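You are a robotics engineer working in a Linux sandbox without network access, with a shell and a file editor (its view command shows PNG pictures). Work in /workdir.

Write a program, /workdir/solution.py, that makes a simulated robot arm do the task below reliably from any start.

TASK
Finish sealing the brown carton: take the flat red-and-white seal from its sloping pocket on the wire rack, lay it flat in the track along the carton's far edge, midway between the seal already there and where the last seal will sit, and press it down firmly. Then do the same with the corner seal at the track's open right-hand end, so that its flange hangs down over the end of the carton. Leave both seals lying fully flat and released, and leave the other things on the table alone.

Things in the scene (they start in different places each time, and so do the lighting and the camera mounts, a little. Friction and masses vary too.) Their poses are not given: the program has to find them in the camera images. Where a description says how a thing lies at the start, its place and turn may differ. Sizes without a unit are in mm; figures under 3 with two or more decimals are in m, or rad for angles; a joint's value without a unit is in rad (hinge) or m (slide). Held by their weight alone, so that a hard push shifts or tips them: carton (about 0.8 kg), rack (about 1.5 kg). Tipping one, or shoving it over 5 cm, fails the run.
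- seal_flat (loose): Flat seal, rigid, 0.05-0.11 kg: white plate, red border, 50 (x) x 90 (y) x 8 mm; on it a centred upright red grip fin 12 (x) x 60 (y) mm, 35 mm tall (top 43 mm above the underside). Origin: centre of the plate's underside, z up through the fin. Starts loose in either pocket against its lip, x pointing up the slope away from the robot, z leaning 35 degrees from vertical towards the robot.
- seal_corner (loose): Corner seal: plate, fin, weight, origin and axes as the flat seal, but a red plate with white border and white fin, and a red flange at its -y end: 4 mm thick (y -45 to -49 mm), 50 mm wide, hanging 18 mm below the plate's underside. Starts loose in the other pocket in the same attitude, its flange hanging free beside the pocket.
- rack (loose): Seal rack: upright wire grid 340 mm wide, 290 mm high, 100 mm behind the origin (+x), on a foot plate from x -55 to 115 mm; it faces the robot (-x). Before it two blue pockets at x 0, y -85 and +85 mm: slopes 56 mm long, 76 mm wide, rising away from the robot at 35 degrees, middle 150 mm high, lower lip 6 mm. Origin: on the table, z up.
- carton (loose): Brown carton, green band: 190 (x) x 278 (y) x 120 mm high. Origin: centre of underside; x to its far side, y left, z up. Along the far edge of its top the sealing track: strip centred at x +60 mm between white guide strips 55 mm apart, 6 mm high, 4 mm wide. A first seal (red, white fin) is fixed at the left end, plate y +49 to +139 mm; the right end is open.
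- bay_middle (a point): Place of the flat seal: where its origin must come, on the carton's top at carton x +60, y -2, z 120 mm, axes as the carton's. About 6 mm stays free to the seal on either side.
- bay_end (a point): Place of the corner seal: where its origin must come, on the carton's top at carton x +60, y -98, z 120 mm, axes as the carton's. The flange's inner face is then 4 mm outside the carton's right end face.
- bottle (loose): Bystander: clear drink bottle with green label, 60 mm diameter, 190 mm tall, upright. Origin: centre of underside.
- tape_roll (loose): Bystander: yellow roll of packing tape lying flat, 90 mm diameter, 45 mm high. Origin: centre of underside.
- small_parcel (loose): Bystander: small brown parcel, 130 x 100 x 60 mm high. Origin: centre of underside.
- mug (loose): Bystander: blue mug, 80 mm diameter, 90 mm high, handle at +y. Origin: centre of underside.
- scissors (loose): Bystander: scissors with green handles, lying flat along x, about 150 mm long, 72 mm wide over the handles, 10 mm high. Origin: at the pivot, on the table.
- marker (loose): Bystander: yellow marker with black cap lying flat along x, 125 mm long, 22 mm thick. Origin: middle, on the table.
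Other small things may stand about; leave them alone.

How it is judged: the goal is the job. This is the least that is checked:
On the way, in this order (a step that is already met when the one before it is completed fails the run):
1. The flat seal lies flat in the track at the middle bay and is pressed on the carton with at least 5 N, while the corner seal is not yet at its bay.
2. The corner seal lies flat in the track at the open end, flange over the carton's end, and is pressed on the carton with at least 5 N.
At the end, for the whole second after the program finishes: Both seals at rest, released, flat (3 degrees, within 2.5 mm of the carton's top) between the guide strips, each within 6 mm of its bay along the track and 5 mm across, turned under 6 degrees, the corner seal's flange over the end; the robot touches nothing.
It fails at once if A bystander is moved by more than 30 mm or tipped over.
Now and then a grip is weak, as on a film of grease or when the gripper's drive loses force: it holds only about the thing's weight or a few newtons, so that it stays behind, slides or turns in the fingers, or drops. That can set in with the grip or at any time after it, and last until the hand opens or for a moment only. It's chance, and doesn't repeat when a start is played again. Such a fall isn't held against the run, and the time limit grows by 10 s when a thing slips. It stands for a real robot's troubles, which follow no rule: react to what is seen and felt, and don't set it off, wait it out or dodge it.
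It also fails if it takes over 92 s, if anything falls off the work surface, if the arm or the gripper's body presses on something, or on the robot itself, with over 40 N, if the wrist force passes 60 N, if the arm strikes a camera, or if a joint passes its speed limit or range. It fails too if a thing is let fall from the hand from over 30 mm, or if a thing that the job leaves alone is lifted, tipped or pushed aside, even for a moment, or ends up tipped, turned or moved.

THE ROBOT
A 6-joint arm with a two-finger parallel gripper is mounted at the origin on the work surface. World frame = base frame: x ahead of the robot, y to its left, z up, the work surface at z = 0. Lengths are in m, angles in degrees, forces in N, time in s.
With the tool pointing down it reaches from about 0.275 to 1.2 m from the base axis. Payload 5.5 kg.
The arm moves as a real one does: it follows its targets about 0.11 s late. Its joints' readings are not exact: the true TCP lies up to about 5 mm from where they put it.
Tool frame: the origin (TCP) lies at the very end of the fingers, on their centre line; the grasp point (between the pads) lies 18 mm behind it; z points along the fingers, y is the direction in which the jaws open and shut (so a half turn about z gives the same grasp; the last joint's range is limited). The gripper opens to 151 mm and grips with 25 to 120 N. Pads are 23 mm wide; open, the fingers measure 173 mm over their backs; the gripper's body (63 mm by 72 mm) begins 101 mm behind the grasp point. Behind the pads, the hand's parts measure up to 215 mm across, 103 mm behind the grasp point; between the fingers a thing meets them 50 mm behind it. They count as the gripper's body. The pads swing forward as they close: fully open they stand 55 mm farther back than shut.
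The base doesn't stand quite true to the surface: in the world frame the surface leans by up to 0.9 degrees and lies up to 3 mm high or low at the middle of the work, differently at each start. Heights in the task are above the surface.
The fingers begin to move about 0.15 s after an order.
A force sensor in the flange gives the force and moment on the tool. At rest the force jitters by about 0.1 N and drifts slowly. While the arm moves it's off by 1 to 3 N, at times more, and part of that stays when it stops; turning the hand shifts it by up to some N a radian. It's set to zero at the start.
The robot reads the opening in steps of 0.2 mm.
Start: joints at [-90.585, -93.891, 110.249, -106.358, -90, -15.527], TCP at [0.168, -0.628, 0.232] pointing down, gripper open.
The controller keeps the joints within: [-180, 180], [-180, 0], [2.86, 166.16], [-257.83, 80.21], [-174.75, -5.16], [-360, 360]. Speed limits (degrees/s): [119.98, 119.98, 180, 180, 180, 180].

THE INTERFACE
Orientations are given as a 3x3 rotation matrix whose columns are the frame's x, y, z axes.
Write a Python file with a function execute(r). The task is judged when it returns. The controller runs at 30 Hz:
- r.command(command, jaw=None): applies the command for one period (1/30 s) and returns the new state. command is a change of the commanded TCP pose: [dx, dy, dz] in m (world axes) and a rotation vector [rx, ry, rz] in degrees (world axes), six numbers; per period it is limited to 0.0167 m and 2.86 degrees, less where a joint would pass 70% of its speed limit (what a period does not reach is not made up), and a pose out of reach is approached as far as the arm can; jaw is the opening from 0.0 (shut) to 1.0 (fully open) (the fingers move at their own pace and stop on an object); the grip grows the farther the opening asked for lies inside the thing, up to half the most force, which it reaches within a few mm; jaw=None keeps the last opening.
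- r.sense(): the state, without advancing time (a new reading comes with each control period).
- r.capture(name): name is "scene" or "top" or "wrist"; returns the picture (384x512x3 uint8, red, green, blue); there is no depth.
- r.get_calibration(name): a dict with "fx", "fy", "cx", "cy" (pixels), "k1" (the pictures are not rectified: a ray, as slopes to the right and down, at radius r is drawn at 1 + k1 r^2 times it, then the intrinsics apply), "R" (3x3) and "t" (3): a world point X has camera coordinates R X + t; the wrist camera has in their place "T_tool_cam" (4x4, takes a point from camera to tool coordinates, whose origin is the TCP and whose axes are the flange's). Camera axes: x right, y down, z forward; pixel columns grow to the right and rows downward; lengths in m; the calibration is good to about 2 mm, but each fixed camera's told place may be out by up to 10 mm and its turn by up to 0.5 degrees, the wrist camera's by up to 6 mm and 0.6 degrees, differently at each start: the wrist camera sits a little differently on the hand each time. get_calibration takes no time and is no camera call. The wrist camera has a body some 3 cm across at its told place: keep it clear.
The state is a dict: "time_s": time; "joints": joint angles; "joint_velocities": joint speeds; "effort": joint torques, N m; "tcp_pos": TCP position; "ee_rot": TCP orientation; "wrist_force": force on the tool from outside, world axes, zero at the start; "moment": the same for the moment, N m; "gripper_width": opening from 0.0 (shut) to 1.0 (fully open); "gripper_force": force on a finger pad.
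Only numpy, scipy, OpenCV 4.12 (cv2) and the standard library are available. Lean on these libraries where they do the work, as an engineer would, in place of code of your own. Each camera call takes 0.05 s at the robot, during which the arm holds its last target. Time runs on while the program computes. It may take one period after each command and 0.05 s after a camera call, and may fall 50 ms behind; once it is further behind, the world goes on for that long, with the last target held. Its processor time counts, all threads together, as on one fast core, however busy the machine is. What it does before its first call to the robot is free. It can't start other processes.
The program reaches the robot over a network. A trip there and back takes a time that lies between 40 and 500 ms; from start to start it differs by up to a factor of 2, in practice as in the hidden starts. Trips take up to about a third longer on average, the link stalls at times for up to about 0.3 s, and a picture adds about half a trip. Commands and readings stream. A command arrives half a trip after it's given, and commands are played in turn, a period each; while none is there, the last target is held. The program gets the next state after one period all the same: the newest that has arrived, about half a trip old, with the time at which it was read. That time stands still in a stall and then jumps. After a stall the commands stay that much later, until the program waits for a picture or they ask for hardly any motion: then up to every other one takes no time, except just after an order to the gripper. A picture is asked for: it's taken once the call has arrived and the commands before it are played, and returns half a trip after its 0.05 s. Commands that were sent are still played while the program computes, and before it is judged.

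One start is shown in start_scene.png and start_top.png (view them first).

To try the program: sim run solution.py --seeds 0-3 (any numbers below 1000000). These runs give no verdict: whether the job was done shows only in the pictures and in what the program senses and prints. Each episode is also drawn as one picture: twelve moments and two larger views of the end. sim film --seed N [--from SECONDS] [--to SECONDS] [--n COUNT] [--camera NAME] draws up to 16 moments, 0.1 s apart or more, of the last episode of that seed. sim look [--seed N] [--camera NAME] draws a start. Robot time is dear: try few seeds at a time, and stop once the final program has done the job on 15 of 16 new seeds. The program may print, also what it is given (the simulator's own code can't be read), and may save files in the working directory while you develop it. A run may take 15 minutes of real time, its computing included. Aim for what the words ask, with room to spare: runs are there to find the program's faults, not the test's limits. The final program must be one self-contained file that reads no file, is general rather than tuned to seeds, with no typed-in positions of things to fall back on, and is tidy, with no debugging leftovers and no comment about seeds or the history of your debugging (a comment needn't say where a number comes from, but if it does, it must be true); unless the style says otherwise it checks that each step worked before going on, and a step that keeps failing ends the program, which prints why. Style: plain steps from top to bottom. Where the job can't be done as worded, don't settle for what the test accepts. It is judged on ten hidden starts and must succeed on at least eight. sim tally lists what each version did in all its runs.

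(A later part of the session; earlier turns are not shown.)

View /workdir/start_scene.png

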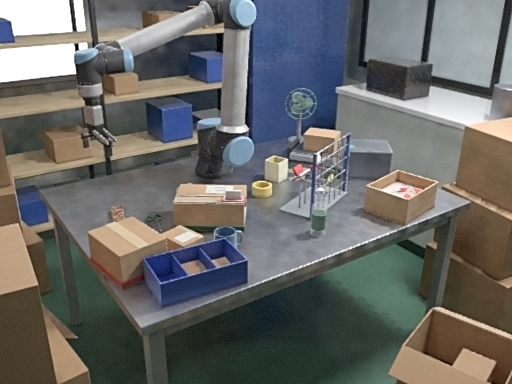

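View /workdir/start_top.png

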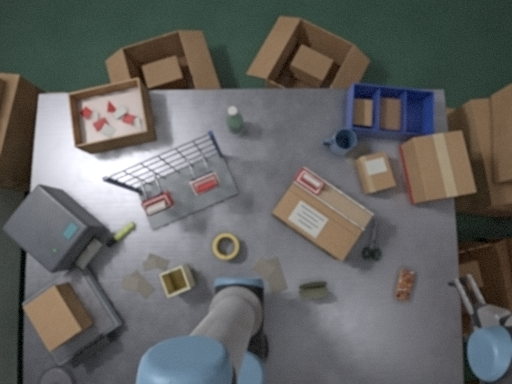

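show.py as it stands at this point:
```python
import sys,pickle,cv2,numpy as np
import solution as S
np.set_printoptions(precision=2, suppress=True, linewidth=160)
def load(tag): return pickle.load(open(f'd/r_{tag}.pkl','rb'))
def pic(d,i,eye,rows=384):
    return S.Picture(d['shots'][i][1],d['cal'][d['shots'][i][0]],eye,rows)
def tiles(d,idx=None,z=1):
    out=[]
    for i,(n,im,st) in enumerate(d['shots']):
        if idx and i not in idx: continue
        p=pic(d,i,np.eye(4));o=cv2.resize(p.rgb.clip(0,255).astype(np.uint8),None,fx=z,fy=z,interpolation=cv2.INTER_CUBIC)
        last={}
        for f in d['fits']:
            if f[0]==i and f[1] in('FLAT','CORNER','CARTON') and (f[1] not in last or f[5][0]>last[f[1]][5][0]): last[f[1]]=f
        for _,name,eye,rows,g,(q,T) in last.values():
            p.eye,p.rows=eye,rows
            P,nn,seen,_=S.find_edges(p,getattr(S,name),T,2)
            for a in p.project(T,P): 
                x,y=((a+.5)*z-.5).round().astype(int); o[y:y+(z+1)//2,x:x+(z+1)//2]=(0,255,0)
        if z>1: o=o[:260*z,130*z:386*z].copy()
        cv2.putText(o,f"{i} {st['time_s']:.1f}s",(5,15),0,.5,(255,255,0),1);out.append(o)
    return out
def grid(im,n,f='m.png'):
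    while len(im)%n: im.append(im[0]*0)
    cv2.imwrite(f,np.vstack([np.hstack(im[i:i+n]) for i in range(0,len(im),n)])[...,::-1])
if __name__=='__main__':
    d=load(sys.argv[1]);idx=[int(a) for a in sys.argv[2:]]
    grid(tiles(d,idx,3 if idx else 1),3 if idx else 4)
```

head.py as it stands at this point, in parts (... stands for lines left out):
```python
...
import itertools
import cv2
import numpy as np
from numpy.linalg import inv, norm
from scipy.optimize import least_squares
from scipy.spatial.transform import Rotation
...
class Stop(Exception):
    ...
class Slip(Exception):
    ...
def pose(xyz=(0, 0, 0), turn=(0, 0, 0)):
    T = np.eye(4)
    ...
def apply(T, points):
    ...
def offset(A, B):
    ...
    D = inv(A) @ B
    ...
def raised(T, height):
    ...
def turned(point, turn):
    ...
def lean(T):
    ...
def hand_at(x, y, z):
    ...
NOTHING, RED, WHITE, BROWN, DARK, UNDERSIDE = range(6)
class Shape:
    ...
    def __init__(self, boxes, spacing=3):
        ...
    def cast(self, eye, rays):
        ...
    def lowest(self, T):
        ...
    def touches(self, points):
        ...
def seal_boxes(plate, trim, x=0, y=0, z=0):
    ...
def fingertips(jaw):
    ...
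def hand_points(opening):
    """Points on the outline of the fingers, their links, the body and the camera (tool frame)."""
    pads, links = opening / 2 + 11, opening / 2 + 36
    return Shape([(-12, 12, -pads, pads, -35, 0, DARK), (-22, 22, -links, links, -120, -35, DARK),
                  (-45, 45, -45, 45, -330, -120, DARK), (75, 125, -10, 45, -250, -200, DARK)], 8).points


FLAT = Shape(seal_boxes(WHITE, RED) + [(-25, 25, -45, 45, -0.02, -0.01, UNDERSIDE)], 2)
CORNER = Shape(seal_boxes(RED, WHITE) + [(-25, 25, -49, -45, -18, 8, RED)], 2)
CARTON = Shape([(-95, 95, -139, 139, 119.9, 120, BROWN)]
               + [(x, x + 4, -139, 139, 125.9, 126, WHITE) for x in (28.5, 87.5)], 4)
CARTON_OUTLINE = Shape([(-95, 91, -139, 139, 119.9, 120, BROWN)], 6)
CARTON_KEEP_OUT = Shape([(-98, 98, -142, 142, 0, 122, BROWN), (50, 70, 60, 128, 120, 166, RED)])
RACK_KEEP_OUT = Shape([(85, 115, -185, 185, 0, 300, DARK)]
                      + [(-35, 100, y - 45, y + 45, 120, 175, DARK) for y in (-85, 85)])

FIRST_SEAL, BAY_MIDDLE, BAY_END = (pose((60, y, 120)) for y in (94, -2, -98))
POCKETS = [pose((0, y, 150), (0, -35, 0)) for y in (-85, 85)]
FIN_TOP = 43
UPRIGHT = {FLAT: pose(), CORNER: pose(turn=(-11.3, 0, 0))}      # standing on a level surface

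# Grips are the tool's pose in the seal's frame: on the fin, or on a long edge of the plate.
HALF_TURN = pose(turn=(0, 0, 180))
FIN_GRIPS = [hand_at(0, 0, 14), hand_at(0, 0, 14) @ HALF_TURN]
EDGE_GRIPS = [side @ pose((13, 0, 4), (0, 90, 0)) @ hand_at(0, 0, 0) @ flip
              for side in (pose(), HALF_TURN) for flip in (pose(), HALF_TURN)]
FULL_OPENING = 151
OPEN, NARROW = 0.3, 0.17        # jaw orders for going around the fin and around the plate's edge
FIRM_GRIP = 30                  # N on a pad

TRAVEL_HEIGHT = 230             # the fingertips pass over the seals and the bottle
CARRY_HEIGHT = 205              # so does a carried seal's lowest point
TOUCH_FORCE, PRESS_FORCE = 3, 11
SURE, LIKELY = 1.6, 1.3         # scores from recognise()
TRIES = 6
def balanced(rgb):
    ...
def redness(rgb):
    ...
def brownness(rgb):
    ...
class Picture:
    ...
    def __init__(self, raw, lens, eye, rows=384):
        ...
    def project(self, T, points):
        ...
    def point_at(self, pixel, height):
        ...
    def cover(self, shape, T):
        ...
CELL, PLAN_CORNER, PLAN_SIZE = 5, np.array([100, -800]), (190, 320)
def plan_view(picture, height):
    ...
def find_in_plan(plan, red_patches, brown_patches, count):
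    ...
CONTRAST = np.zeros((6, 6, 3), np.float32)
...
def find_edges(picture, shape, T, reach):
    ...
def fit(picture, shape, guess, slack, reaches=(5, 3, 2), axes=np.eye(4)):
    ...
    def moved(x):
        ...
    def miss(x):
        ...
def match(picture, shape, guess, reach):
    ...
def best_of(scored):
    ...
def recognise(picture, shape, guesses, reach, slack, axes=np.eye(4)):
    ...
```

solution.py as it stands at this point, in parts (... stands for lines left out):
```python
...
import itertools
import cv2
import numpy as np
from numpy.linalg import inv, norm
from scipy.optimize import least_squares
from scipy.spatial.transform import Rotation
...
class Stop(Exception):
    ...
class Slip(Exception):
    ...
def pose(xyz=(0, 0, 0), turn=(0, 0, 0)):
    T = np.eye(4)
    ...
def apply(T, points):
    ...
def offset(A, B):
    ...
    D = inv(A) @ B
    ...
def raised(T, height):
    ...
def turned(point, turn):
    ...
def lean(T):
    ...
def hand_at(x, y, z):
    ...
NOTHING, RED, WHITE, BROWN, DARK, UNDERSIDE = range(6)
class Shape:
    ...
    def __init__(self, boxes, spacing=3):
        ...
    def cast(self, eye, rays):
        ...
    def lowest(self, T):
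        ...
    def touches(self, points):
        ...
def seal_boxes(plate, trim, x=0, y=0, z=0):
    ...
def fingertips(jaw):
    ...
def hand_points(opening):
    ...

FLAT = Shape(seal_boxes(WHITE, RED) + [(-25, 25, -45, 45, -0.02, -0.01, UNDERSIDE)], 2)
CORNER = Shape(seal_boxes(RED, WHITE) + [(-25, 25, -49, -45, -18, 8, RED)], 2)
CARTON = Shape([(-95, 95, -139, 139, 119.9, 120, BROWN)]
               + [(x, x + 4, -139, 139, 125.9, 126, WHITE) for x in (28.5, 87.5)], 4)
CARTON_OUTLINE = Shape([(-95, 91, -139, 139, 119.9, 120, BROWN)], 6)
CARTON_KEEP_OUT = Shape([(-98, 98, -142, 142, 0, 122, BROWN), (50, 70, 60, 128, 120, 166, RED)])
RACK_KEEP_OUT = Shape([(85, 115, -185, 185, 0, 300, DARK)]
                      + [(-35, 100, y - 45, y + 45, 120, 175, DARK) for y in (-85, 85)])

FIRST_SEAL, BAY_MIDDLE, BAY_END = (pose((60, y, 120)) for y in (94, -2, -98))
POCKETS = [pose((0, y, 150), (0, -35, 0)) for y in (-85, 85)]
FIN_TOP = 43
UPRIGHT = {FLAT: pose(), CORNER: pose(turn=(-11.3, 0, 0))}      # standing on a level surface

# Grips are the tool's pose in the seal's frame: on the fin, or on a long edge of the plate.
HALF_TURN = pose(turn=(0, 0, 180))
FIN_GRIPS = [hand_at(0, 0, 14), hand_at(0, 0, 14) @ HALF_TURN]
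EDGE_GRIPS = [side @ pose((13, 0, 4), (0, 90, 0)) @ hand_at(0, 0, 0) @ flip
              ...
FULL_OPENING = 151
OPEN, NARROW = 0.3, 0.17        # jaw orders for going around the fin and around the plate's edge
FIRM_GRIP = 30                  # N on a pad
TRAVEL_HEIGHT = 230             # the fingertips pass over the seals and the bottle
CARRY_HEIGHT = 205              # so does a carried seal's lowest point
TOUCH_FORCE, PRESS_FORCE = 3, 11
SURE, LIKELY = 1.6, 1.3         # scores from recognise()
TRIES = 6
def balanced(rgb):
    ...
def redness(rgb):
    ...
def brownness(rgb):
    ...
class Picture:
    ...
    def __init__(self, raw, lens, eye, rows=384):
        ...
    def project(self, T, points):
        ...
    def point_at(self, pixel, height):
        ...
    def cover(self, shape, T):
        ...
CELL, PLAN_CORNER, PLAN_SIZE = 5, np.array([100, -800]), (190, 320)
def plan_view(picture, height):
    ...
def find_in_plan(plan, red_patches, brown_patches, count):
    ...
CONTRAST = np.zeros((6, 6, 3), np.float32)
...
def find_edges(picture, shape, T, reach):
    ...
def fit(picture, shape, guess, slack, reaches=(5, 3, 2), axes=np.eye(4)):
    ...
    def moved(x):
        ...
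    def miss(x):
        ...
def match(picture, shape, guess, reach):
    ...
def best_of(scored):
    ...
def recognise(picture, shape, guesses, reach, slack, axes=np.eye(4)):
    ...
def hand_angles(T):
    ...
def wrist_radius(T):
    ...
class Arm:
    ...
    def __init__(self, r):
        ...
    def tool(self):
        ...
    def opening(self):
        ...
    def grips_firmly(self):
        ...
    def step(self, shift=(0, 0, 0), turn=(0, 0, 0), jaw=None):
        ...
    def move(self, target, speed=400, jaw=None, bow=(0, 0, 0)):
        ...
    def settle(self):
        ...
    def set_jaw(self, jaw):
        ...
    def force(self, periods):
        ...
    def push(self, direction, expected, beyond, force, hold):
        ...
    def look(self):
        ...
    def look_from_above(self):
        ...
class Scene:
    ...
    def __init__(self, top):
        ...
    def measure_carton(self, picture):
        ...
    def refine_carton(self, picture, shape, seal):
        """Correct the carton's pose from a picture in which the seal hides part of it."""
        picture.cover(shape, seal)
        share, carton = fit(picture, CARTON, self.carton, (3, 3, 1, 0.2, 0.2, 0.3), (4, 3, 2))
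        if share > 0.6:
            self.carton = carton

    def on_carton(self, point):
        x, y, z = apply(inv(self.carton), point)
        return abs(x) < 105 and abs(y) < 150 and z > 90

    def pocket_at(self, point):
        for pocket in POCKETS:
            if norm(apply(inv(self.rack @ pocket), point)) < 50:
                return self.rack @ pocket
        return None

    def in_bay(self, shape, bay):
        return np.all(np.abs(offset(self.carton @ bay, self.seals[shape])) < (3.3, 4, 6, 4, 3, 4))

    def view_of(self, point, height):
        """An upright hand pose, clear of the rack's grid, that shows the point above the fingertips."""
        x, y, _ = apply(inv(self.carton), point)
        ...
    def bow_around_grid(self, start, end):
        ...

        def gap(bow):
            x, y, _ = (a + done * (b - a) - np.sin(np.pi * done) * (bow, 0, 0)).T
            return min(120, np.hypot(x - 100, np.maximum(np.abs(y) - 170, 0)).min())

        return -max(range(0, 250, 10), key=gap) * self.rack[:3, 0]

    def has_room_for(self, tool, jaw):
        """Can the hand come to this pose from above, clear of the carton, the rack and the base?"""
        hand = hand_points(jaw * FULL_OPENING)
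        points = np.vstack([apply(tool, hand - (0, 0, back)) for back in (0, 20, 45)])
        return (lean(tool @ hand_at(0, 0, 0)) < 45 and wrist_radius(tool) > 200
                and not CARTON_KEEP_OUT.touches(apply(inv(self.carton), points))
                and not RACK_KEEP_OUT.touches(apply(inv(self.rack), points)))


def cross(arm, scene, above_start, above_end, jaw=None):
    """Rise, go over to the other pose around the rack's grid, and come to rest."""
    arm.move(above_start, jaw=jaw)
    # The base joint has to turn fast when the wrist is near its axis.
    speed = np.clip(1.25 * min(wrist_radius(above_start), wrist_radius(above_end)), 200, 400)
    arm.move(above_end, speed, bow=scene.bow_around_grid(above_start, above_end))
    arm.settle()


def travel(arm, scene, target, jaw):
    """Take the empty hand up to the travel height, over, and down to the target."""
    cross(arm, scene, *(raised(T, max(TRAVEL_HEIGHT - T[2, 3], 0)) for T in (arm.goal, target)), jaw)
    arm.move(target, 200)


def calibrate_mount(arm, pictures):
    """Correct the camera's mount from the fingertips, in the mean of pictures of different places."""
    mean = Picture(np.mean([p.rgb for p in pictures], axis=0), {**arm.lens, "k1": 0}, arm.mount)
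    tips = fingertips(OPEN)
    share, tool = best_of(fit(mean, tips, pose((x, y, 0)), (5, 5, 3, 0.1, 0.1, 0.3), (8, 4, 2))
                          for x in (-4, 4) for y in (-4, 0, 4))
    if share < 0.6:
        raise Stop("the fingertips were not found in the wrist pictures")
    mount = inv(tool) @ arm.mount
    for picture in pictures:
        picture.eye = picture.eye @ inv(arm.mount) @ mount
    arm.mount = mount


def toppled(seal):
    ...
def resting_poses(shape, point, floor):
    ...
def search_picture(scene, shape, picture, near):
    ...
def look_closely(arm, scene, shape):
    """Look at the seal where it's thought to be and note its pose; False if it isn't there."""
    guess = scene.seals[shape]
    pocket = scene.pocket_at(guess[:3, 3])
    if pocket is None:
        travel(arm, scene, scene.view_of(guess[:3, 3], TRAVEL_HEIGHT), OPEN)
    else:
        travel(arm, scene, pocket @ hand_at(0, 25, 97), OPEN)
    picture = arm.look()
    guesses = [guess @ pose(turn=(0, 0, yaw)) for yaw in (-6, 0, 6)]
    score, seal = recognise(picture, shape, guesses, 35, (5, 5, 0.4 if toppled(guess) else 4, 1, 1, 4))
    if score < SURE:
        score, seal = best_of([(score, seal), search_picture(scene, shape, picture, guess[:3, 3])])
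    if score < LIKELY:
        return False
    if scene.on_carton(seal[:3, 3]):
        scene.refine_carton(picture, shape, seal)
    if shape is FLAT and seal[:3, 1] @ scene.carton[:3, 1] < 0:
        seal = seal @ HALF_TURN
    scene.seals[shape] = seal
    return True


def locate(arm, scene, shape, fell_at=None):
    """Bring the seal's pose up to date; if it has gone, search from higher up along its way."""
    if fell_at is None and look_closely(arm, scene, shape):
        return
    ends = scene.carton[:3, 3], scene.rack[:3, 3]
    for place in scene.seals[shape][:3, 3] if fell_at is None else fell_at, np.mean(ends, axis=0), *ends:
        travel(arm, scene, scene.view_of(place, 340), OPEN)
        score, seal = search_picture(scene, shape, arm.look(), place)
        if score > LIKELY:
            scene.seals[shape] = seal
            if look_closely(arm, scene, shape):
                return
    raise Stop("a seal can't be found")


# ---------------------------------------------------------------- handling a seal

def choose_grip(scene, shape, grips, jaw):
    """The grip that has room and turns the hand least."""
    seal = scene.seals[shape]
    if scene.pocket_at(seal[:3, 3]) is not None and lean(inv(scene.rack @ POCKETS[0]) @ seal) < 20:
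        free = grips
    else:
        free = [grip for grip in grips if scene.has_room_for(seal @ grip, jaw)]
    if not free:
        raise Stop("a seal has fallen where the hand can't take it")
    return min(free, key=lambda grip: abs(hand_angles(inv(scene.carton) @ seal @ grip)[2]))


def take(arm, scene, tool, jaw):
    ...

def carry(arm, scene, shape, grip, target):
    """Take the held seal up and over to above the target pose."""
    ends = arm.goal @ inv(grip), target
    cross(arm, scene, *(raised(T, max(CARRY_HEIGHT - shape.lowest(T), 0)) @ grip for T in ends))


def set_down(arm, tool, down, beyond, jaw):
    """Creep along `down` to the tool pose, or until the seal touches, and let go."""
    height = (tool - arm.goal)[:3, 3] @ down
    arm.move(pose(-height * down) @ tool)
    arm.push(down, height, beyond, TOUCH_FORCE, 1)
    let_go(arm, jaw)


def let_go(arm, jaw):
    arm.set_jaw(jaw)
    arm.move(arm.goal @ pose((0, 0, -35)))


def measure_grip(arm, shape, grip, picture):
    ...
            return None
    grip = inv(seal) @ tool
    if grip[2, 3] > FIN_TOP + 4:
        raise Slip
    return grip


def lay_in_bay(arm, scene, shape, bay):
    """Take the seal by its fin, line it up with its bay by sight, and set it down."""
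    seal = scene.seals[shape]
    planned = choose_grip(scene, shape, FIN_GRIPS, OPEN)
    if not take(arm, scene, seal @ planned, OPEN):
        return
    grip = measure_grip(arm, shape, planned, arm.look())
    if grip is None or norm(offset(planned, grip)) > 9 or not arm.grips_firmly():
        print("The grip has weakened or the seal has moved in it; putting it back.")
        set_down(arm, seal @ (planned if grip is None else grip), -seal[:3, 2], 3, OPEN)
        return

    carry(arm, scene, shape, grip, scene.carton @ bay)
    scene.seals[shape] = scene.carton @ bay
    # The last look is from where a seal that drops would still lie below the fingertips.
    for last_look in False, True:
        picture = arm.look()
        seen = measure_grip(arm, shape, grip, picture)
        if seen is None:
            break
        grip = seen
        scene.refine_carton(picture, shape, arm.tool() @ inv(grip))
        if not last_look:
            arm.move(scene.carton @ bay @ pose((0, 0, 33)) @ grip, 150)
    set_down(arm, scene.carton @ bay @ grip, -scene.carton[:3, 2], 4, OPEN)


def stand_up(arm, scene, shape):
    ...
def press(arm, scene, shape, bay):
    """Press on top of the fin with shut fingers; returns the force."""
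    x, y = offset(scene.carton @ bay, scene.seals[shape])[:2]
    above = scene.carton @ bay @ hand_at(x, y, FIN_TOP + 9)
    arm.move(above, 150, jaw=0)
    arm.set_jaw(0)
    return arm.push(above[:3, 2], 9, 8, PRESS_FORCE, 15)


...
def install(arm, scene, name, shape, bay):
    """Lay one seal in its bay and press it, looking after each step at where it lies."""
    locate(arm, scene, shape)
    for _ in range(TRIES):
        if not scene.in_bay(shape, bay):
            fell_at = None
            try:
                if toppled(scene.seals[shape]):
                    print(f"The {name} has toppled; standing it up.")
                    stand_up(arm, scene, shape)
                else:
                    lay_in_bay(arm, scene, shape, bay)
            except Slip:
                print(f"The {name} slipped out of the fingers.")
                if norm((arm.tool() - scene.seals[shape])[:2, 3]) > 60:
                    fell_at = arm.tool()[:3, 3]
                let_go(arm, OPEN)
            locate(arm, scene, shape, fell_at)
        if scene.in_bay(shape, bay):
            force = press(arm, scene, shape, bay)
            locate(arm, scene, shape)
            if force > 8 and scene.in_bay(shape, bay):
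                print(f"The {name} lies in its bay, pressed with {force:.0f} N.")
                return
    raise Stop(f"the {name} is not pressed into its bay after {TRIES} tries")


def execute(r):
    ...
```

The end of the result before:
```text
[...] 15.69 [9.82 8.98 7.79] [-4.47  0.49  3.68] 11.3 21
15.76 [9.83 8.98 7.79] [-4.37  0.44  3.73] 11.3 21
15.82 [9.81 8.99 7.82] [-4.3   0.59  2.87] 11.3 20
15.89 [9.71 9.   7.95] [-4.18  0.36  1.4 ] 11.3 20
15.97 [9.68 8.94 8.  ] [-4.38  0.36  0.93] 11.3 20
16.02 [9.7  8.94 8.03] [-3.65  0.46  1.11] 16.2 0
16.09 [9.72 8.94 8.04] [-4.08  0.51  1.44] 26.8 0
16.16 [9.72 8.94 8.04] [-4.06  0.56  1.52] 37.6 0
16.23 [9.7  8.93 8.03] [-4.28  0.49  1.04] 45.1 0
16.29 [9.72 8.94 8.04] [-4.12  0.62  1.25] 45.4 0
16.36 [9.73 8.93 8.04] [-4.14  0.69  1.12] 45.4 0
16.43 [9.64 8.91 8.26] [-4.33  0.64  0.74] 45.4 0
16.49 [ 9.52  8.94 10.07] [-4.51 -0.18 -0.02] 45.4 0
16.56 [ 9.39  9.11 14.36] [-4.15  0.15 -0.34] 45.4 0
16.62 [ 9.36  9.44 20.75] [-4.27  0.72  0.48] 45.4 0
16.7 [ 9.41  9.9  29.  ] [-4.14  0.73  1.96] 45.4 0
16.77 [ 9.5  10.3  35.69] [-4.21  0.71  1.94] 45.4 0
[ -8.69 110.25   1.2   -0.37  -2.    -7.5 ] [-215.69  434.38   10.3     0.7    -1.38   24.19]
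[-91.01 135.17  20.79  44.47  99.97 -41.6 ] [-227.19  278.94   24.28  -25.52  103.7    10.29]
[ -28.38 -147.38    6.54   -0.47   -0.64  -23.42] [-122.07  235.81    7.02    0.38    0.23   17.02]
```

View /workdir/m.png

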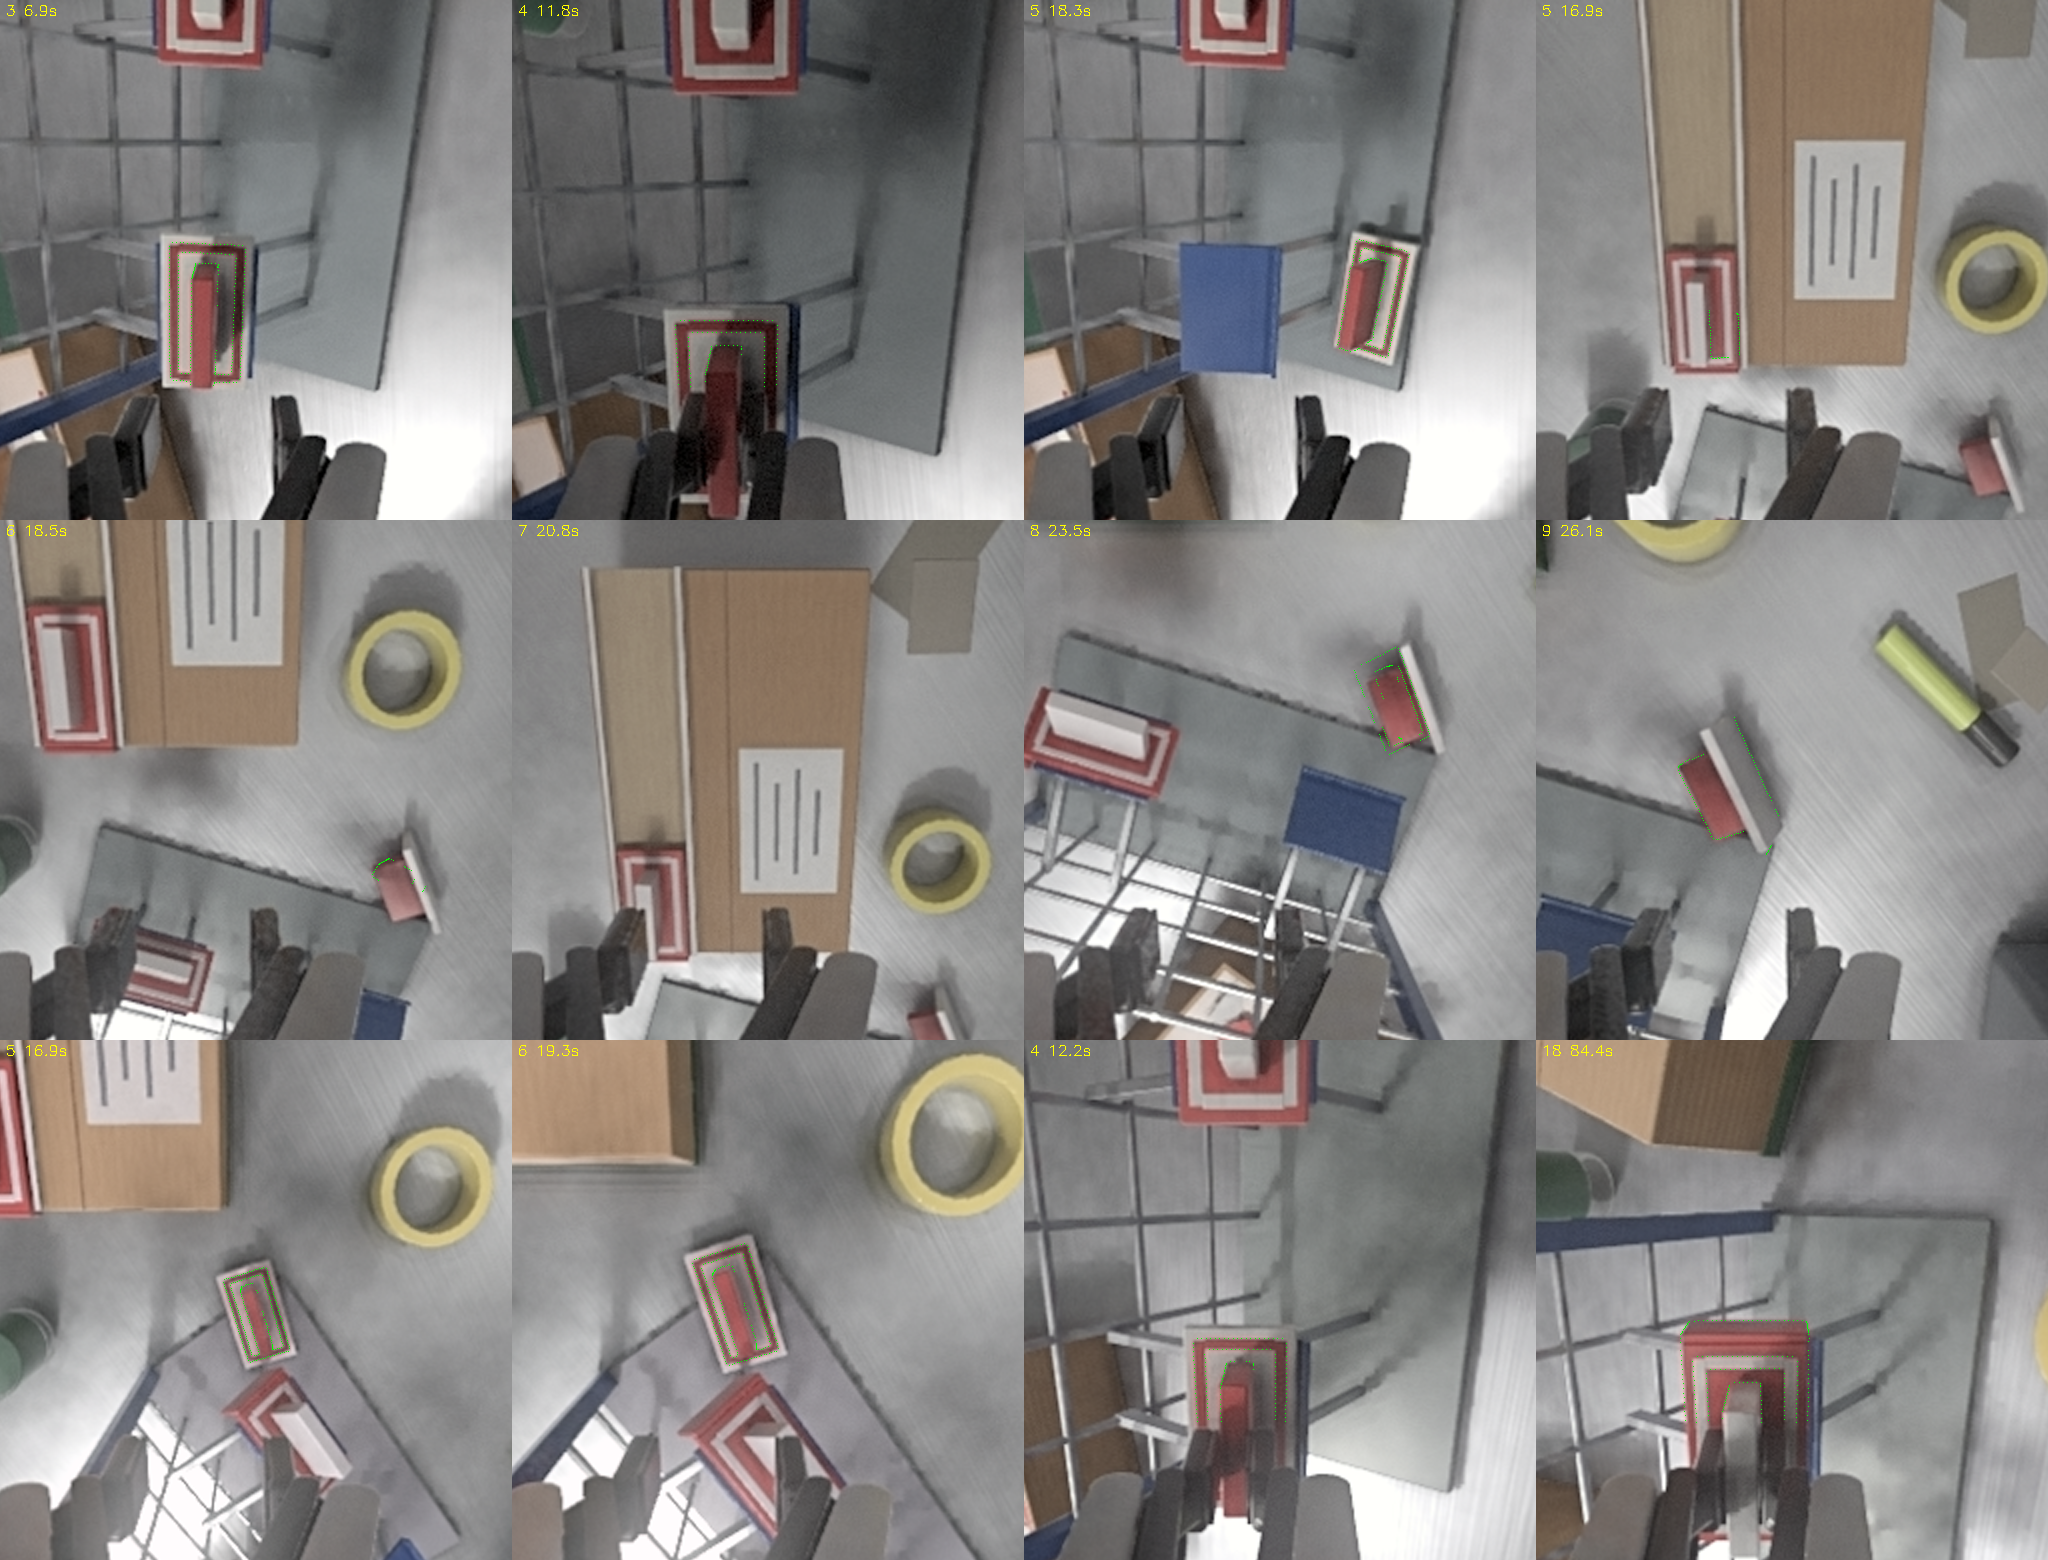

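```bash
cd /workdir; python3 - <<'E'
from show import *
from solution import *
d=load('67359')
f3=[f for f in d['fits'] if f[0]==3][0];rack=f3[5][1]@pose((3,0,0))@inv(POCKETS[1])
f=[f for f in d['fits'] if f[0]==5][0];p=pic(d,5,f[2])
for px in((285.5,117.5),(284,151.5),(318,194)): print(apply(inv(rack),p.point_at(px,rack[2,3]+6)))
import glob
for f in glob.glob('d/r_*')+glob.glob('drop1/*'):
    d=pickle.load(open(f,'rb'));t0=None;weak=False
    for s,c,j in d['log']:
        w=s['gripper_width']*151;g=s['gripper_force']
        if t0 is None and g>50 and 4<w<12: t0=s['time_s'];weak=False
        if t0 and not weak and 2<g<30 and 4<w<12 and j is None: print(f,'weak',round(s['time_s']-t0,2),'s after grip',round(g));weak=True
        if w>14: t0=None
E
python3 - <<'E'
h=open('/workdir/head.py').read()
a=h.index("# Grips are the tool");b=h.index("FULL_OPENING = 151")
h=h[:a]+'''# Grips are the tool's pose in the seal's frame: on the fin, or on a long edge of the plate.
HALF_TURN = pose(turn=(0, 0, 180))
FIN_GRIPS = grips_around(hand_at(0, 0, 14), (0, -20, 20, -40, 40))
EDGE_GRIPS = [side @ grip for side in (pose(), HALF_TURN)
              for grip in grips_around(pose((13, 0, 4), (0, 90, 0)) @ hand_at(0, 0, 0), (0, -30, 30))]
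'''+h[b:]
h=h.replace('''FLAT = Shape(seal''','''def grips_around(grip, angles):
    """The grip tilted about the jaws' axis, its tips no deeper, with the camera on either side."""
    return [grip @ pose((0, 0, -10 * abs(np.sin(np.radians(angle)))), (0, angle, flip_y))
            for angle in angles for flip_y in (0,)]


FLAT = Shape(seal''',1)
h=h.replace('''    return [grip @ pose((0, 0, -10 * abs(np.sin(np.radians(angle)))), (0, angle, flip_y))
            for angle in angles for flip_y in (0,)]''','''    return [grip @ pose((0, 0, -10 * abs(np.sin(np.radians(angle)))), (0, angle, 0)) @ pose(turn=(0, 0, spin))
            for angle in angles for spin in (0, 180)]''')
open('/workdir/head.py','w').write(h)
E
```

```text
[ 8.21 62.69  7.04]
[  4.93 114.67   8.07]
[-60.41 167.39  10.11]
d/r_67359.pkl weak 0.47 s after grip 26
d/r_62561.pkl weak 10.37 s after grip 8
d/r_87000.pkl weak 0.31 s after grip 5
d/r_87000.pkl weak 0.27 s after grip 19
d/r_40566.pkl weak 11.93 s after grip 7
d/r_40566.pkl weak 13.09 s after grip 29
d/r_97779.pkl weak 0.73 s after grip 22
d/r_13070.pkl weak 12.1 s after grip 29
drop1/r_97779.pkl weak 0.73 s after grip 22
```

```bash
cd /workdir; python3 - <<'E'
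h=open('head.py').read()
a=h.index("RACK_KEEP_OUT =");b=h.index("FIRST_SEAL, BAY")
h=h[:a]+'''RACK_KEEP_OUT = Shape([(88, 112, -182, 182, 0, 300, DARK)]
                      + [(-32, 100, y - 43, y + 43, 125, 175, DARK) for y in (-85, 85)]
                      + [(0, 14, y - 32, y + 32, 0, 150, DARK) for y in (-85, 85)])

'''+h[b:]
open('head.py','w').write(h)
s=open('tail.py').read()
def sub(a,b,new):
    global s
    i=s.index(a);j=s.index(b,i);s=s[:i]+new+s[j:]
sub("    def has_room_for(","def calibrate_mount(",'''    def has_room_for(self, tool, jaw):
        """Can the hand come in along its axis to this pose, clear of carton, rack and base?"""
        if lean(tool @ hand_at(0, 0, 0)) > 45 or wrist_radius(way_in(tool)) < 200:
            return False
        hand = hand_points(jaw * FULL_OPENING)
        line = np.linspace(0, way_in(tool)[:3, 3] - tool[:3, 3], 10)
        points = np.vstack(apply(tool, hand) + line[:, None])
        return not (CARTON_KEEP_OUT.touches(apply(inv(self.carton), points))
                    or RACK_KEEP_OUT.touches(apply(inv(self.rack), points)))


def way_in(tool):
    """The tool pose drawn back along its axis to the travel height."""
    return tool @ pose((0, 0, max(TRAVEL_HEIGHT - tool[2, 3], 0) / tool[2, 2]))


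def cross(arm, scene, above_start, above_end, jaw=None):
    """Rise, go over to the other pose around the rack's grid, and come to rest."""
    arm.move(above_start, jaw=jaw)
    # The base joint has to turn fast when the wrist is near its axis.
    speed = np.clip(1.25 * min(wrist_radius(above_start), wrist_radius(above_end)), 200, 400)
    arm.move(above_end, speed, bow=scene.bow_around_grid(above_start, above_end))
    arm.settle()


def travel(arm, scene, target, jaw):
    """Take the empty hand up, over, and down to the target."""
    height = max(TRAVEL_HEIGHT, arm.goal[2, 3], target[2, 3])
    cross(arm, scene, *(raised(T, height - T[2, 3]) for T in (arm.goal, target)), jaw)
    arm.move(target, 200)


''')
s=s.replace('''    def on_carton(''','''    def refine_rack(self, shape):
        """Correct the rack's place from a seal that still lies against its pocket's lip."""
        pocket = self.pocket_at(self.seals[shape][:3, 3])
        if pocket is not None:
            self.rack = pose((self.seals[shape] - pocket @ pose((-3, 0, 0)))[:3, 3]) @ self.rack

    def on_carton(''')
s=s.replace("    if shape is FLAT and seal[:3, 1] @ scene.carton[:3, 1] < 0:\n        seal = seal @ HALF_TURN\n",
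"    if shape is FLAT and seal[:3, 1] @ arm.goal[:3, 0] > 0:\n        seal = seal @ HALF_TURN     # it's the same either way round\n")
sub("def locate(","# ---------------------------------------------------------------- handling",'''def locate(arm, scene, shape, fell_at=None):
    """Bring the seal's pose up to date; if it has gone, search from higher up."""
    if fell_at is None:
        if look_closely(arm, scene, shape):
            return
        fell_at = scene.seals[shape][:3, 3]
    for aside in 0, 220, -220:
        travel(arm, scene, scene.view_of(fell_at + aside * scene.carton[:3, 1], 340), OPEN)
        score, seal = search_picture(scene, shape, arm.look(), fell_at)
        if score > LIKELY:
            scene.seals[shape] = seal
            if look_closely(arm, scene, shape):
                return
    raise Stop("a seal can't be found")


''')
sub("def choose_grip(","def set_down(",'''def choose_grip(arm, scene, shape, grips, jaw):
    """The grip that has room and leans and turns the hand least."""
    seal = scene.seals[shape]

    def effort(grip):
        return 3 * lean(seal @ grip @ hand_at(0, 0, 0)) + norm(offset(arm.goal, seal @ grip)[3:])

    for grip in sorted(grips, key=effort):
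        if scene.in_pocket(seal) or scene.has_room_for(seal @ grip, jaw):
            return grip
    raise Stop("a seal has fallen where the hand can't take it")


def take(arm, scene, tool, jaw):
    """Go to the tool pose, shut the fingers and lift a little; False if the grip is empty or weak."""
    travel(arm, scene, way_in(tool), jaw)
    arm.move(tool, 150)
    arm.settle()
    arm.set_jaw(0)
    if not arm.grips_firmly():
        print("The grip is empty or weak; letting go.")
        let_go(arm, jaw)
        return False
    arm.holding = True
    arm.move(raised(tool @ pose((0, 0, -22)), 8), 120)
    return True


def carry(arm, scene, shape, grip, target):
    """Take the held seal out, up and over to above the target pose."""
    if not scene.in_pocket(scene.seals[shape]):
        arm.move(way_in(arm.goal), 250)
    ends = arm.goal @ inv(grip), target
    cross(arm, scene, *(raised(T, max(CARRY_HEIGHT - shape.lowest(T), 0)) @ grip for T in ends))


''')
s=s.replace("choose_grip(scene,","choose_grip(arm, scene,")
s=s.replace('''    def in_bay(''','''    def in_pocket(self, seal):
        pocket = self.pocket_at(seal[:3, 3])
        return pocket is not None and lean(inv(pocket) @ seal) < 20

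    def in_bay(''')
s=s.replace('''    arm.set_jaw(jaw)
    arm.move(arm.goal @ pose((0, 0, -35)))
''','''    arm.set_jaw(jaw)
    arm.move(way_in(arm.goal), 250)
''')
sub("def lay_in_bay(","    carry(arm, scene, shape, grip, scene.carton",'''def put_back(arm, scene, shape, grip):
    """Set the lifted seal down where it was; in a pocket, a little up the slope to clear the lip."""
    seal = scene.seals[shape]
    if scene.in_pocket(seal):
        seal = pose(5 * scene.pocket_at(seal[:3, 3])[:3, 0]) @ seal
    set_down(arm, seal @ grip, -seal[:3, 2], 2, OPEN)


def lay_in_bay(arm, scene, shape, bay):
    """Take the seal by its fin, line it up with its bay by sight, and set it down."""
    planned = choose_grip(arm, scene, shape, FIN_GRIPS, OPEN)
    if not take(arm, scene, scene.seals[shape] @ planned, OPEN):
        return
    grip = measure_grip(arm, shape, planned, arm.look())
    if grip is None or norm(offset(planned, grip)) > 9 or not arm.grips_firmly():
        print("The grip has weakened or the seal has moved in it; putting it back.")
        put_back(arm, scene, shape, planned if grip is None else grip)
        return

''')
s=s.replace("FIN_TOP + 9)","FIN_TOP + 7)").replace("above[:3, 2], 9, 8,","above[:3, 2], 7, 8,")
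s=s.replace('''    locate(arm, scene, shape)
    for _ in range(TRIES):''','''    locate(arm, scene, shape)
    scene.refine_rack(shape)
    for _ in range(TRIES):''')
open('tail.py','w').write(s)
E
cat head.py tail.py > solution.py
cat > t8.py <<'E'
from show import *
from solution import *
import time
for f,k in(('drop2/r_67359',0),('drop2/r_38282',0),('drop2/r_39772',0),('drop1/r_76483',0),('drop1/r_84850',1),('drop1/r_67359',1)):
    d=pickle.load(open(f+'.pkl','rb'));sc=Scene.__new__(Scene);sc.carton=d['carton'];sc.rack=d['rack'];sh=(FLAT,CORNER)[k]
    sc.seals={FLAT:[x for x in d['fits'] if x[0]==3][0][5][1]};sc.refine_rack(FLAT);T=d['seals'][k]
    t=time.time();print(f,offset(sc.rack,T)[:3],[int(sc.has_room_for(T@g,NARROW if toppled(T) else OPEN)) for g in(EDGE_GRIPS if toppled(T) else FIN_GRIPS)],time.time()-t)
E
python3 t8.py
cat > inj2.py <<'E'

def INJECT(rec,tag):
    """one false weak reading per seal at lift-off; the first set-down in each bay is 4 mm aside"""
    global set_down,measure_grip
    seen=set();mg=measure_grip;sd=set_down;st=dict(shape=None)
    def measure_grip(arm,shape,grip,p):
        g=mg(arm,shape,grip,p);st['shape']=shape
        if WEAK and (shape,'w') not in seen: seen.add((shape,'w')); arm.state=dict(arm.state,gripper_force=10); print('INJECT weak')
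        return g
    def set_down(arm,tool,down,beyond,jaw):
        if ASIDE and beyond==4 and (st['shape'],'a') not in seen:
            seen.add((st['shape'],'a')); x=4 if (int(tag)//10+len(seen))%2 else -4; tool=pose(x*rec.scene.carton[:3,0])@tool; print('INJECT aside',x)
        sd(arm,tool,down,beyond,jaw)
    rec.hook=None
E
(cat solution.py wrap.py inj2.py; echo "WEAK,ASIDE=1,0") > dev.py; sim run dev.py --seeds 11,17;  (cat solution.py wrap.py inj2.py; echo "WEAK,ASIDE=0,1") > dev.py; sim run dev.py --seeds 18,19
```

```text
drop2/r_67359 [-25.41 102.24   2.75] [0, 0, 0, 0, 0, 0, 0, 0, 0, 0] 0.024517536163330078
drop2/r_38282 [-91.51 140.84  18.08] [0, 0, 0, 0, 0, 0, 0, 0, 0, 0, 1, 1] 0.014354705810546875
drop2/r_39772 [ -39.51 -154.06    5.57] [0, 0, 1, 1, 0, 0, 0, 0, 0, 0] 0.02121591567993164
drop1/r_76483 [ -57.28 -211.21   24.57] [0, 0, 0, 0, 0, 0, 0, 0, 0, 0, 0, 0] 0.005829572677612305
drop1/r_84850 [-312.69 -197.74   23.08] [0, 0, 0, 0, 0, 0, 0, 0, 0, 0, 0, 0] 0.005972862243652344
drop1/r_67359 [-102.78 -401.65  153.06] [1, 1, 1, 1, 1, 1, 0, 0, 0, 0, 0, 0] 0.013955116271972656
seed 11: ran (77.31 s, 0.67 s of it while the program computed)
  peaks (forces smoothed over 0.04 s; joint_speed as a share of its limit): {'wrist_N': 23.29, 'joint_speed': 0.65}
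  printed:
      7.3 #3   seen [-245.9  431.4   37.1    6.6  -35.3   26.6] [0.9, 0.0] 1.87
     10.9 #4   held [-0.2  0.5 -2.9 -0.1 -0.1 -0.1] [0.9] 60N
    INJECT weak
    The grip has weakened or the seal has moved in it; putting it back.
     15.4 #4   push 0.8 N, touch 2.0 mm late
     17.7 #5   seen [-244.   433.5   34.7    9.   -35.1   26.9] [0.91, 0.0] 1.87
     21.4 #6   held [-0.2 -0.1  0.4 -0.5 -0.2  0. ] [0.92] 60N
     24.5 #7   held [-0.2 -0.3  0.4 -0.9 -0.4 -0. ] [0.91] 60N
     25.7 #8   held [-0.1 -0.2  0.1 -1.  -0.4 -0. ] [0.91] 60N
     30.9 #8   push 8.8 N, touch 0.7 mm late
     33.2 #9   seen [ 0.6 -0.7 -2.3 -0.8  0.5 -0.8] [0.95, 0.98] 1.92
     37.4 #9   push 21.4 N, touch -0.5 mm late
     39.0 #10   seen [ 1.1 -0.7 -2.8 -1.2  0.6 -0.7] [0.98, 0.98] 1.95
    The flat seal lies in its bay, pressed with 21 N.
     41.6 #11   seen [-165.3  378.9   34.6   13.2  -32.4   28.7] [0.94, 0.0] 1.88
     45.4 #12   held [ 0.  -1.1 -2.3 -3.7  0.2 -0. ] [0.95] 60N
    INJECT weak
    The grip has weakened or the seal has moved in it; putting it back.
     50.0 #12   push 6.7 N, touch 0.2 mm late
     52.3 #13   seen [-162.3  380.3   31.9   10.4  -33.4   28.1] [0.92, 0.0] 1.87
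     56.2 #14   held [ 0.  -0.6  0.1 -1.6  0.3 -0. ] [0.96] 60N
     59.2 #15   held [-0.  -0.2 -1.5 -1.9  0.6  0.1] [0.96] 60N
     60.5 #16   held [-0.1 -1.1 -0.  -2.9  0.5  0.2] [0.91] 60N
     65.9 #16   push 10.1 N, touch 0.3 mm late
     68.3 #17   seen [-0.9  0.5 -1.3  1.4  0.7  0.4] [0.96, 0.95] 1.91
     72.3 #17   push 21.4 N, touch -0.1 mm late
     74.0 #18   seen [-0.4  0.4 -2.2  1.7  0.7  0.3] [0.94, 0.95] 1.88
    The corner seal lies in its bay, pressed with 21 N.
     75.7 #19   seen [ 0.9 -0.8 -2.9 -1.5  0.7 -0.8] [0.96, 0.94] 1.88
    The carton is sealed.
    log 67359
seed 17: ran (78.71 s, 0.62 s of it while the program computed)
  peaks (forces smoothed over 0.04 s; joint_speed as a share of its limit): {'wrist_N': 21.78, 'joint_speed': 0.39}
  printed:
      7.9 #3   seen [-297.8  404.1   34.3   20.9  -31.3   60.1] [0.86, 0.0] 1.84
     11.7 #4   held [-0.2  0.2  2.9 -0.7 -0.2 -0.1] [0.9] 60N
    INJECT weak
    The grip has weakened or the seal has moved in it; putting it back.
     16.2 #4   push 9.8 N, touch -3.6 mm late
     18.5 #5   seen [-296.8  402.6   37.2   17.5  -33.    58.9] [0.92, 0.0] 1.89
     22.3 #6   held [-0.   0.9 -2.3 -0.4 -0.1 -0.1] [0.9] 60N
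     25.4 #7   held [ 0.1  1.  -3.  -0.7 -0.3 -0.2] [0.88] 60N
     26.6 #8   held [ 0.2  0.9 -2.8 -0.7 -0.3 -0.2] [0.88] 60N
     32.0 #8   push 9.9 N, touch -0.2 mm late
     34.2 #9   seen [ 0.2 -0.4 -2.1 -0.6  1.1 -0.2] [0.83, 0.84] 1.79
     38.6 #9   push 18.5 N, touch 1.3 mm late
     40.1 #10   seen [ 0.5 -0.5 -1.6 -1.3  1.2 -0.3] [0.84, 0.83] 1.80
    The flat seal lies in its bay, pressed with 18 N.
     42.7 #11   seen [-147.1  420.9   32.8   19.9  -30.9   60.3] [0.98, 0.0] 1.94
     46.5 #12   held [ 0.1  0.   0.8 -0.7 -0.1 -0. ] [0.97] 60N
    INJECT weak
    The grip has weakened or the seal has moved in it; putting it back.
     51.4 #12   push 7.2 N, touch -1.1 mm late
     53.6 #13   seen [-146.7  422.    33.    20.5  -30.8   60.5] [0.97, 0.0] 1.93
     57.5 #14   held [ 0.1 -0.1  0.4 -1.1 -0.1 -0. ] [0.91] 60N
     60.4 #15   held [ 0.1  0.3 -1.8 -1.2 -0.  -0.1] [0.97] 60N
     61.6 #16   held [-0.1 -0.4  0.9 -1.3 -0.1 -0. ] [0.97] 60N
     67.3 #16   push 13.6 N, touch -0.3 mm late
     69.5 #17   seen [ 0.   0.7 -1.6  1.3  0.1 -0. ] [0.98, 0.86] 1.91
     74.3 #17   push 20.1 N, touch 2.0 mm late
     75.7 #18   seen [ 0.3  1.  -1.4  1.7  0.1 -0. ] [0.95, 0.89] 1.88
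    The corner seal lies in its bay, pressed with 20 N.
     77.1 #19   seen [ 0.4 -0.9 -1.6 -1.7  1.3 -0.2] [0.85, 0.8] 1.76
    The carton is sealed.
    log 80070
seed 11 drawn, picture: /workdir/pics/film_28_11.png
seed 17 drawn, picture: /workdir/pics/film_28_17.png
2 run
seed 18: ran (84.68 s, 0.61 s of it while the program computed)
  peaks (forces smoothed over 0.04 s; joint_speed as a share of its limit): {'wrist_N': 21.49, 'joint_speed': 0.51}
  printed:
      7.9 #3   seen [-408.7  314.4   38.4   13.3  -33.6   33.5] [0.91, 0.0] 1.88
     11.6 #4   held [-0.5 -0.5  3.1 -0.9 -0.3 -0.1] [0.89] 60N
     14.9 #5   held [-0.2 -0.6  2.7 -1.4 -0.6 -0.1] [0.91] 60N
     16.0 #6   held [-0.2 -0.6  2.6 -1.4 -0.7 -0.2] [0.9] 60N
    INJECT aside 4
     20.1 #6   push 13.4 N, touch -4.9 mm late
     22.3 #7   seen [ 7.3 -0.8  0.6 -0.6 -4.9 -0.8] [0.95, 1.0] 1.91
     26.1 #8   held [ 0.6  0.2  0.  -1.1 -0.4 -0.1] [0.87] 60N
     27.6 #9   held [ 0.7  0.1 -0.2 -1.7 -0.6 -0.2] [0.89] 60N
     28.6 #10   held [ 0.7  0.  -0.4 -2.  -0.8 -0.3] [0.89] 60N
     34.2 #10   push 1.6 N, touch 4.0 mm late
     36.4 #11   seen [-0.2 -1.4 -3.7 -1.   1.  -0.3] [0.9, 1.0] 1.87
     40.7 #11   push 19.9 N, touch 1.2 mm late
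     42.1 #12   seen [ 0.3 -1.5 -3.8 -1.3  1.  -0.2] [0.86, 1.0] 1.83
    The flat seal lies in its bay, pressed with 20 N.
     45.3 #13   seen [-311.9  269.4   35.6   13.   -31.8   34.1] [0.94, 0.0] 1.89
     49.2 #14   held [ 0.2 -0.4 -0.3 -2.8  0.  -0. ] [0.98] 60N
     52.5 #15   held [ 0.1 -0.5 -0.4 -2.9  0.  -0.1] [1.0] 60N
     53.8 #16   held [ 0.1 -1.1  0.9 -3.7 -0.1 -0. ] [0.99] 60N
    INJECT aside -4
     58.3 #16   push 10.8 N, touch -4.7 mm late
     60.6 #17   seen [-5.8  0.3  1.3  1.4  5.  -0. ] [0.89, 0.97] 1.80
     64.5 #18   held [-1.1  0.1 -1.3 -2.   0.5 -0.2] [0.97] 60N
     66.3 #19   held [-1.2  0.2 -0.6 -1.3  1.1 -0.4] [0.99] 60N
     67.8 #20   held [-1.3 -0.6  0.1 -2.7  1.  -0.2] [0.98] 60N
     73.6 #20   push 11.9 N, touch 0.3 mm late
     75.9 #21   seen [ 1.8  0.4 -2.5  1.   0.9 -0.1] [0.93, 0.98] 1.88
     80.3 #21   push 18.3 N, touch 1.9 mm late
     81.6 #22   seen [ 2.3  0.3 -2.8  1.4  0.8 -0. ] [0.89, 0.97] 1.85
    The corner seal lies in its bay, pressed with 18 N.
     83.1 #23   seen [ 0.2 -1.8 -4.  -1.7  1.2 -0.3] [0.99, 0.95] 1.90
    The carton is sealed.
    log 80849
seed 19: stopped at 112.01 s: out of time (112.01 s, 1.45 s of it while the program computed)
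  peaks (forces smoothed over 0.04 s; joint_speed as a share of its limit): {'wrist_N': 50.21, 'joint_speed': 0.4}
  printed:
      8.7 #3   seen [-533.8  289.1   38.2   24.8  -30.3   74. ] [0.93, 0.0] 1.88
     12.7 #4   held [-0.1  0.5  0.6 -1.3 -0.4 -0.1] [0.9] 60N
     16.5 #5   held [ 0.2 -0.   1.4 -2.  -0.6 -0.3] [0.91] 60N
     18.9 #6   held [-0.1  2.1  0.4 -0.7 -0.4 -0.3] [0.91] 66N
    INJECT aside -4
     21.7 #6   push 8.8 N, touch -33.4 mm late
     25.4 #7   seen [-4.2 -0.3 15.1  1.  -0.1 -5. ] [0.71, 0.73] 1.23
     29.5 #8   held [ -0.2  -7.9 -10.2  -2.2  -0.1  -0.2] [0.96] 61N
    The grip has weakened or the seal has moved in it; putting it back.
     34.5 #8   push 0.2 N, touch 2.0 mm late
     36.7 #9   seen [-5.3 -3.   6.9  0.2  0.9 -6.3] [0.87, 0.7] 1.84
     40.5 #10   held [ 0.1  0.8 -2.2 -1.3 -0.3 -0.1] [0.9] 60N
     42.2 #11   held [ 0.1  0.7 -2.4 -1.8 -0.4 -0.2] [0.92] 60N
     44.5 #12   held [-0.   2.1 -2.7 -0.8 -0.2 -0.2] [0.91] 65N
     47.3 #12   push 6.2 N, touch -33.1 mm late
     50.9 #13   seen [-0.2  3.5 15.2  0.6  0.9 -1.9] [0.67, 0.74] 1.41
     57.4 #14   held [-0.1  4.  -5.9 13.7  0.1 -0.1] [0.74] 73N
    The grip has weakened or the seal has moved in it; putting it back.
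     60.6 #14   push 17.1 N, touch -10.2 mm late
     63.0 #15   seen [-0.1  2.9 17.9  1.3  0.9 -3.9] [0.7, 0.73] 1.40
     67.1 #16   held [ 0.2  3.5 -4.3 17.9 -0.1 -0.2] [0.79] 68N
    The grip has weakened or the seal has moved in it; putting it back.
     70.5 #16   push 18.5 N, touch -12.3 mm late
     73.0 #17   seen [ 1.8 -3.9  4.9  2.3  1.4 -4.4] [0.85, 0.76] 1.79
     77.1 #18   held [ 0.   1.  -3.4 -0.1 -0.1 -0.1] [0.91] 60N
     78.7 #19   held [ 0.1  1.1 -3.8 -0.3 -0.4 -0.2] [0.91] 37N
     81.1 #20   held [ 0.1  3.9 -6.2  1.3 -0.1 -0.2] [0.91] 65N
     83.8 #20   push 13.0 N, touch -30.6 mm late
     87.3 #21   seen [-0.2 -2.9  3.8  1.7  0.8 -0.3] [0.86, 0.76] 1.82
     90.0 #21   push 17.5 N, touch -6.1 mm late
     91.5 #22   seen [-0.  -2.8  3.8  2.8  1.  -0.4] [0.84, 0.74] 1.79
    The flat seal lies in its bay, pressed with 17 N.
     94.4 #23   seen [-363.8  353.4   39.6   26.6  -27.3   73.9] [0.96, 0.0] 1.89
     98.3 #24   held [ 0.3  0.1 -0.1 -2.2 -0.  -0. ] [0.92] 60N
    101.5 #25   held [ 0.1 -0.2  0.  -2.9 -0.  -0.2] [0.92] 60N
    102.9 #26   held [ 0.1 -0.5  0.7 -3.4  0.1 -0.3] [0.93] 60N
    INJECT aside 4
    105.8 #26   push 13.8 N, touch -20.2 mm late
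    108.1 #27   seen [ 4.3  1.  12.2 -1.3 -5.6  0.6] [0.87, 0.58] 1.75
    log 97713
seed 18 drawn, picture: /workdir/pics/film_30_18.png
seed 19 drawn, picture: /workdir/pics/film_30_19.png
2 run
```

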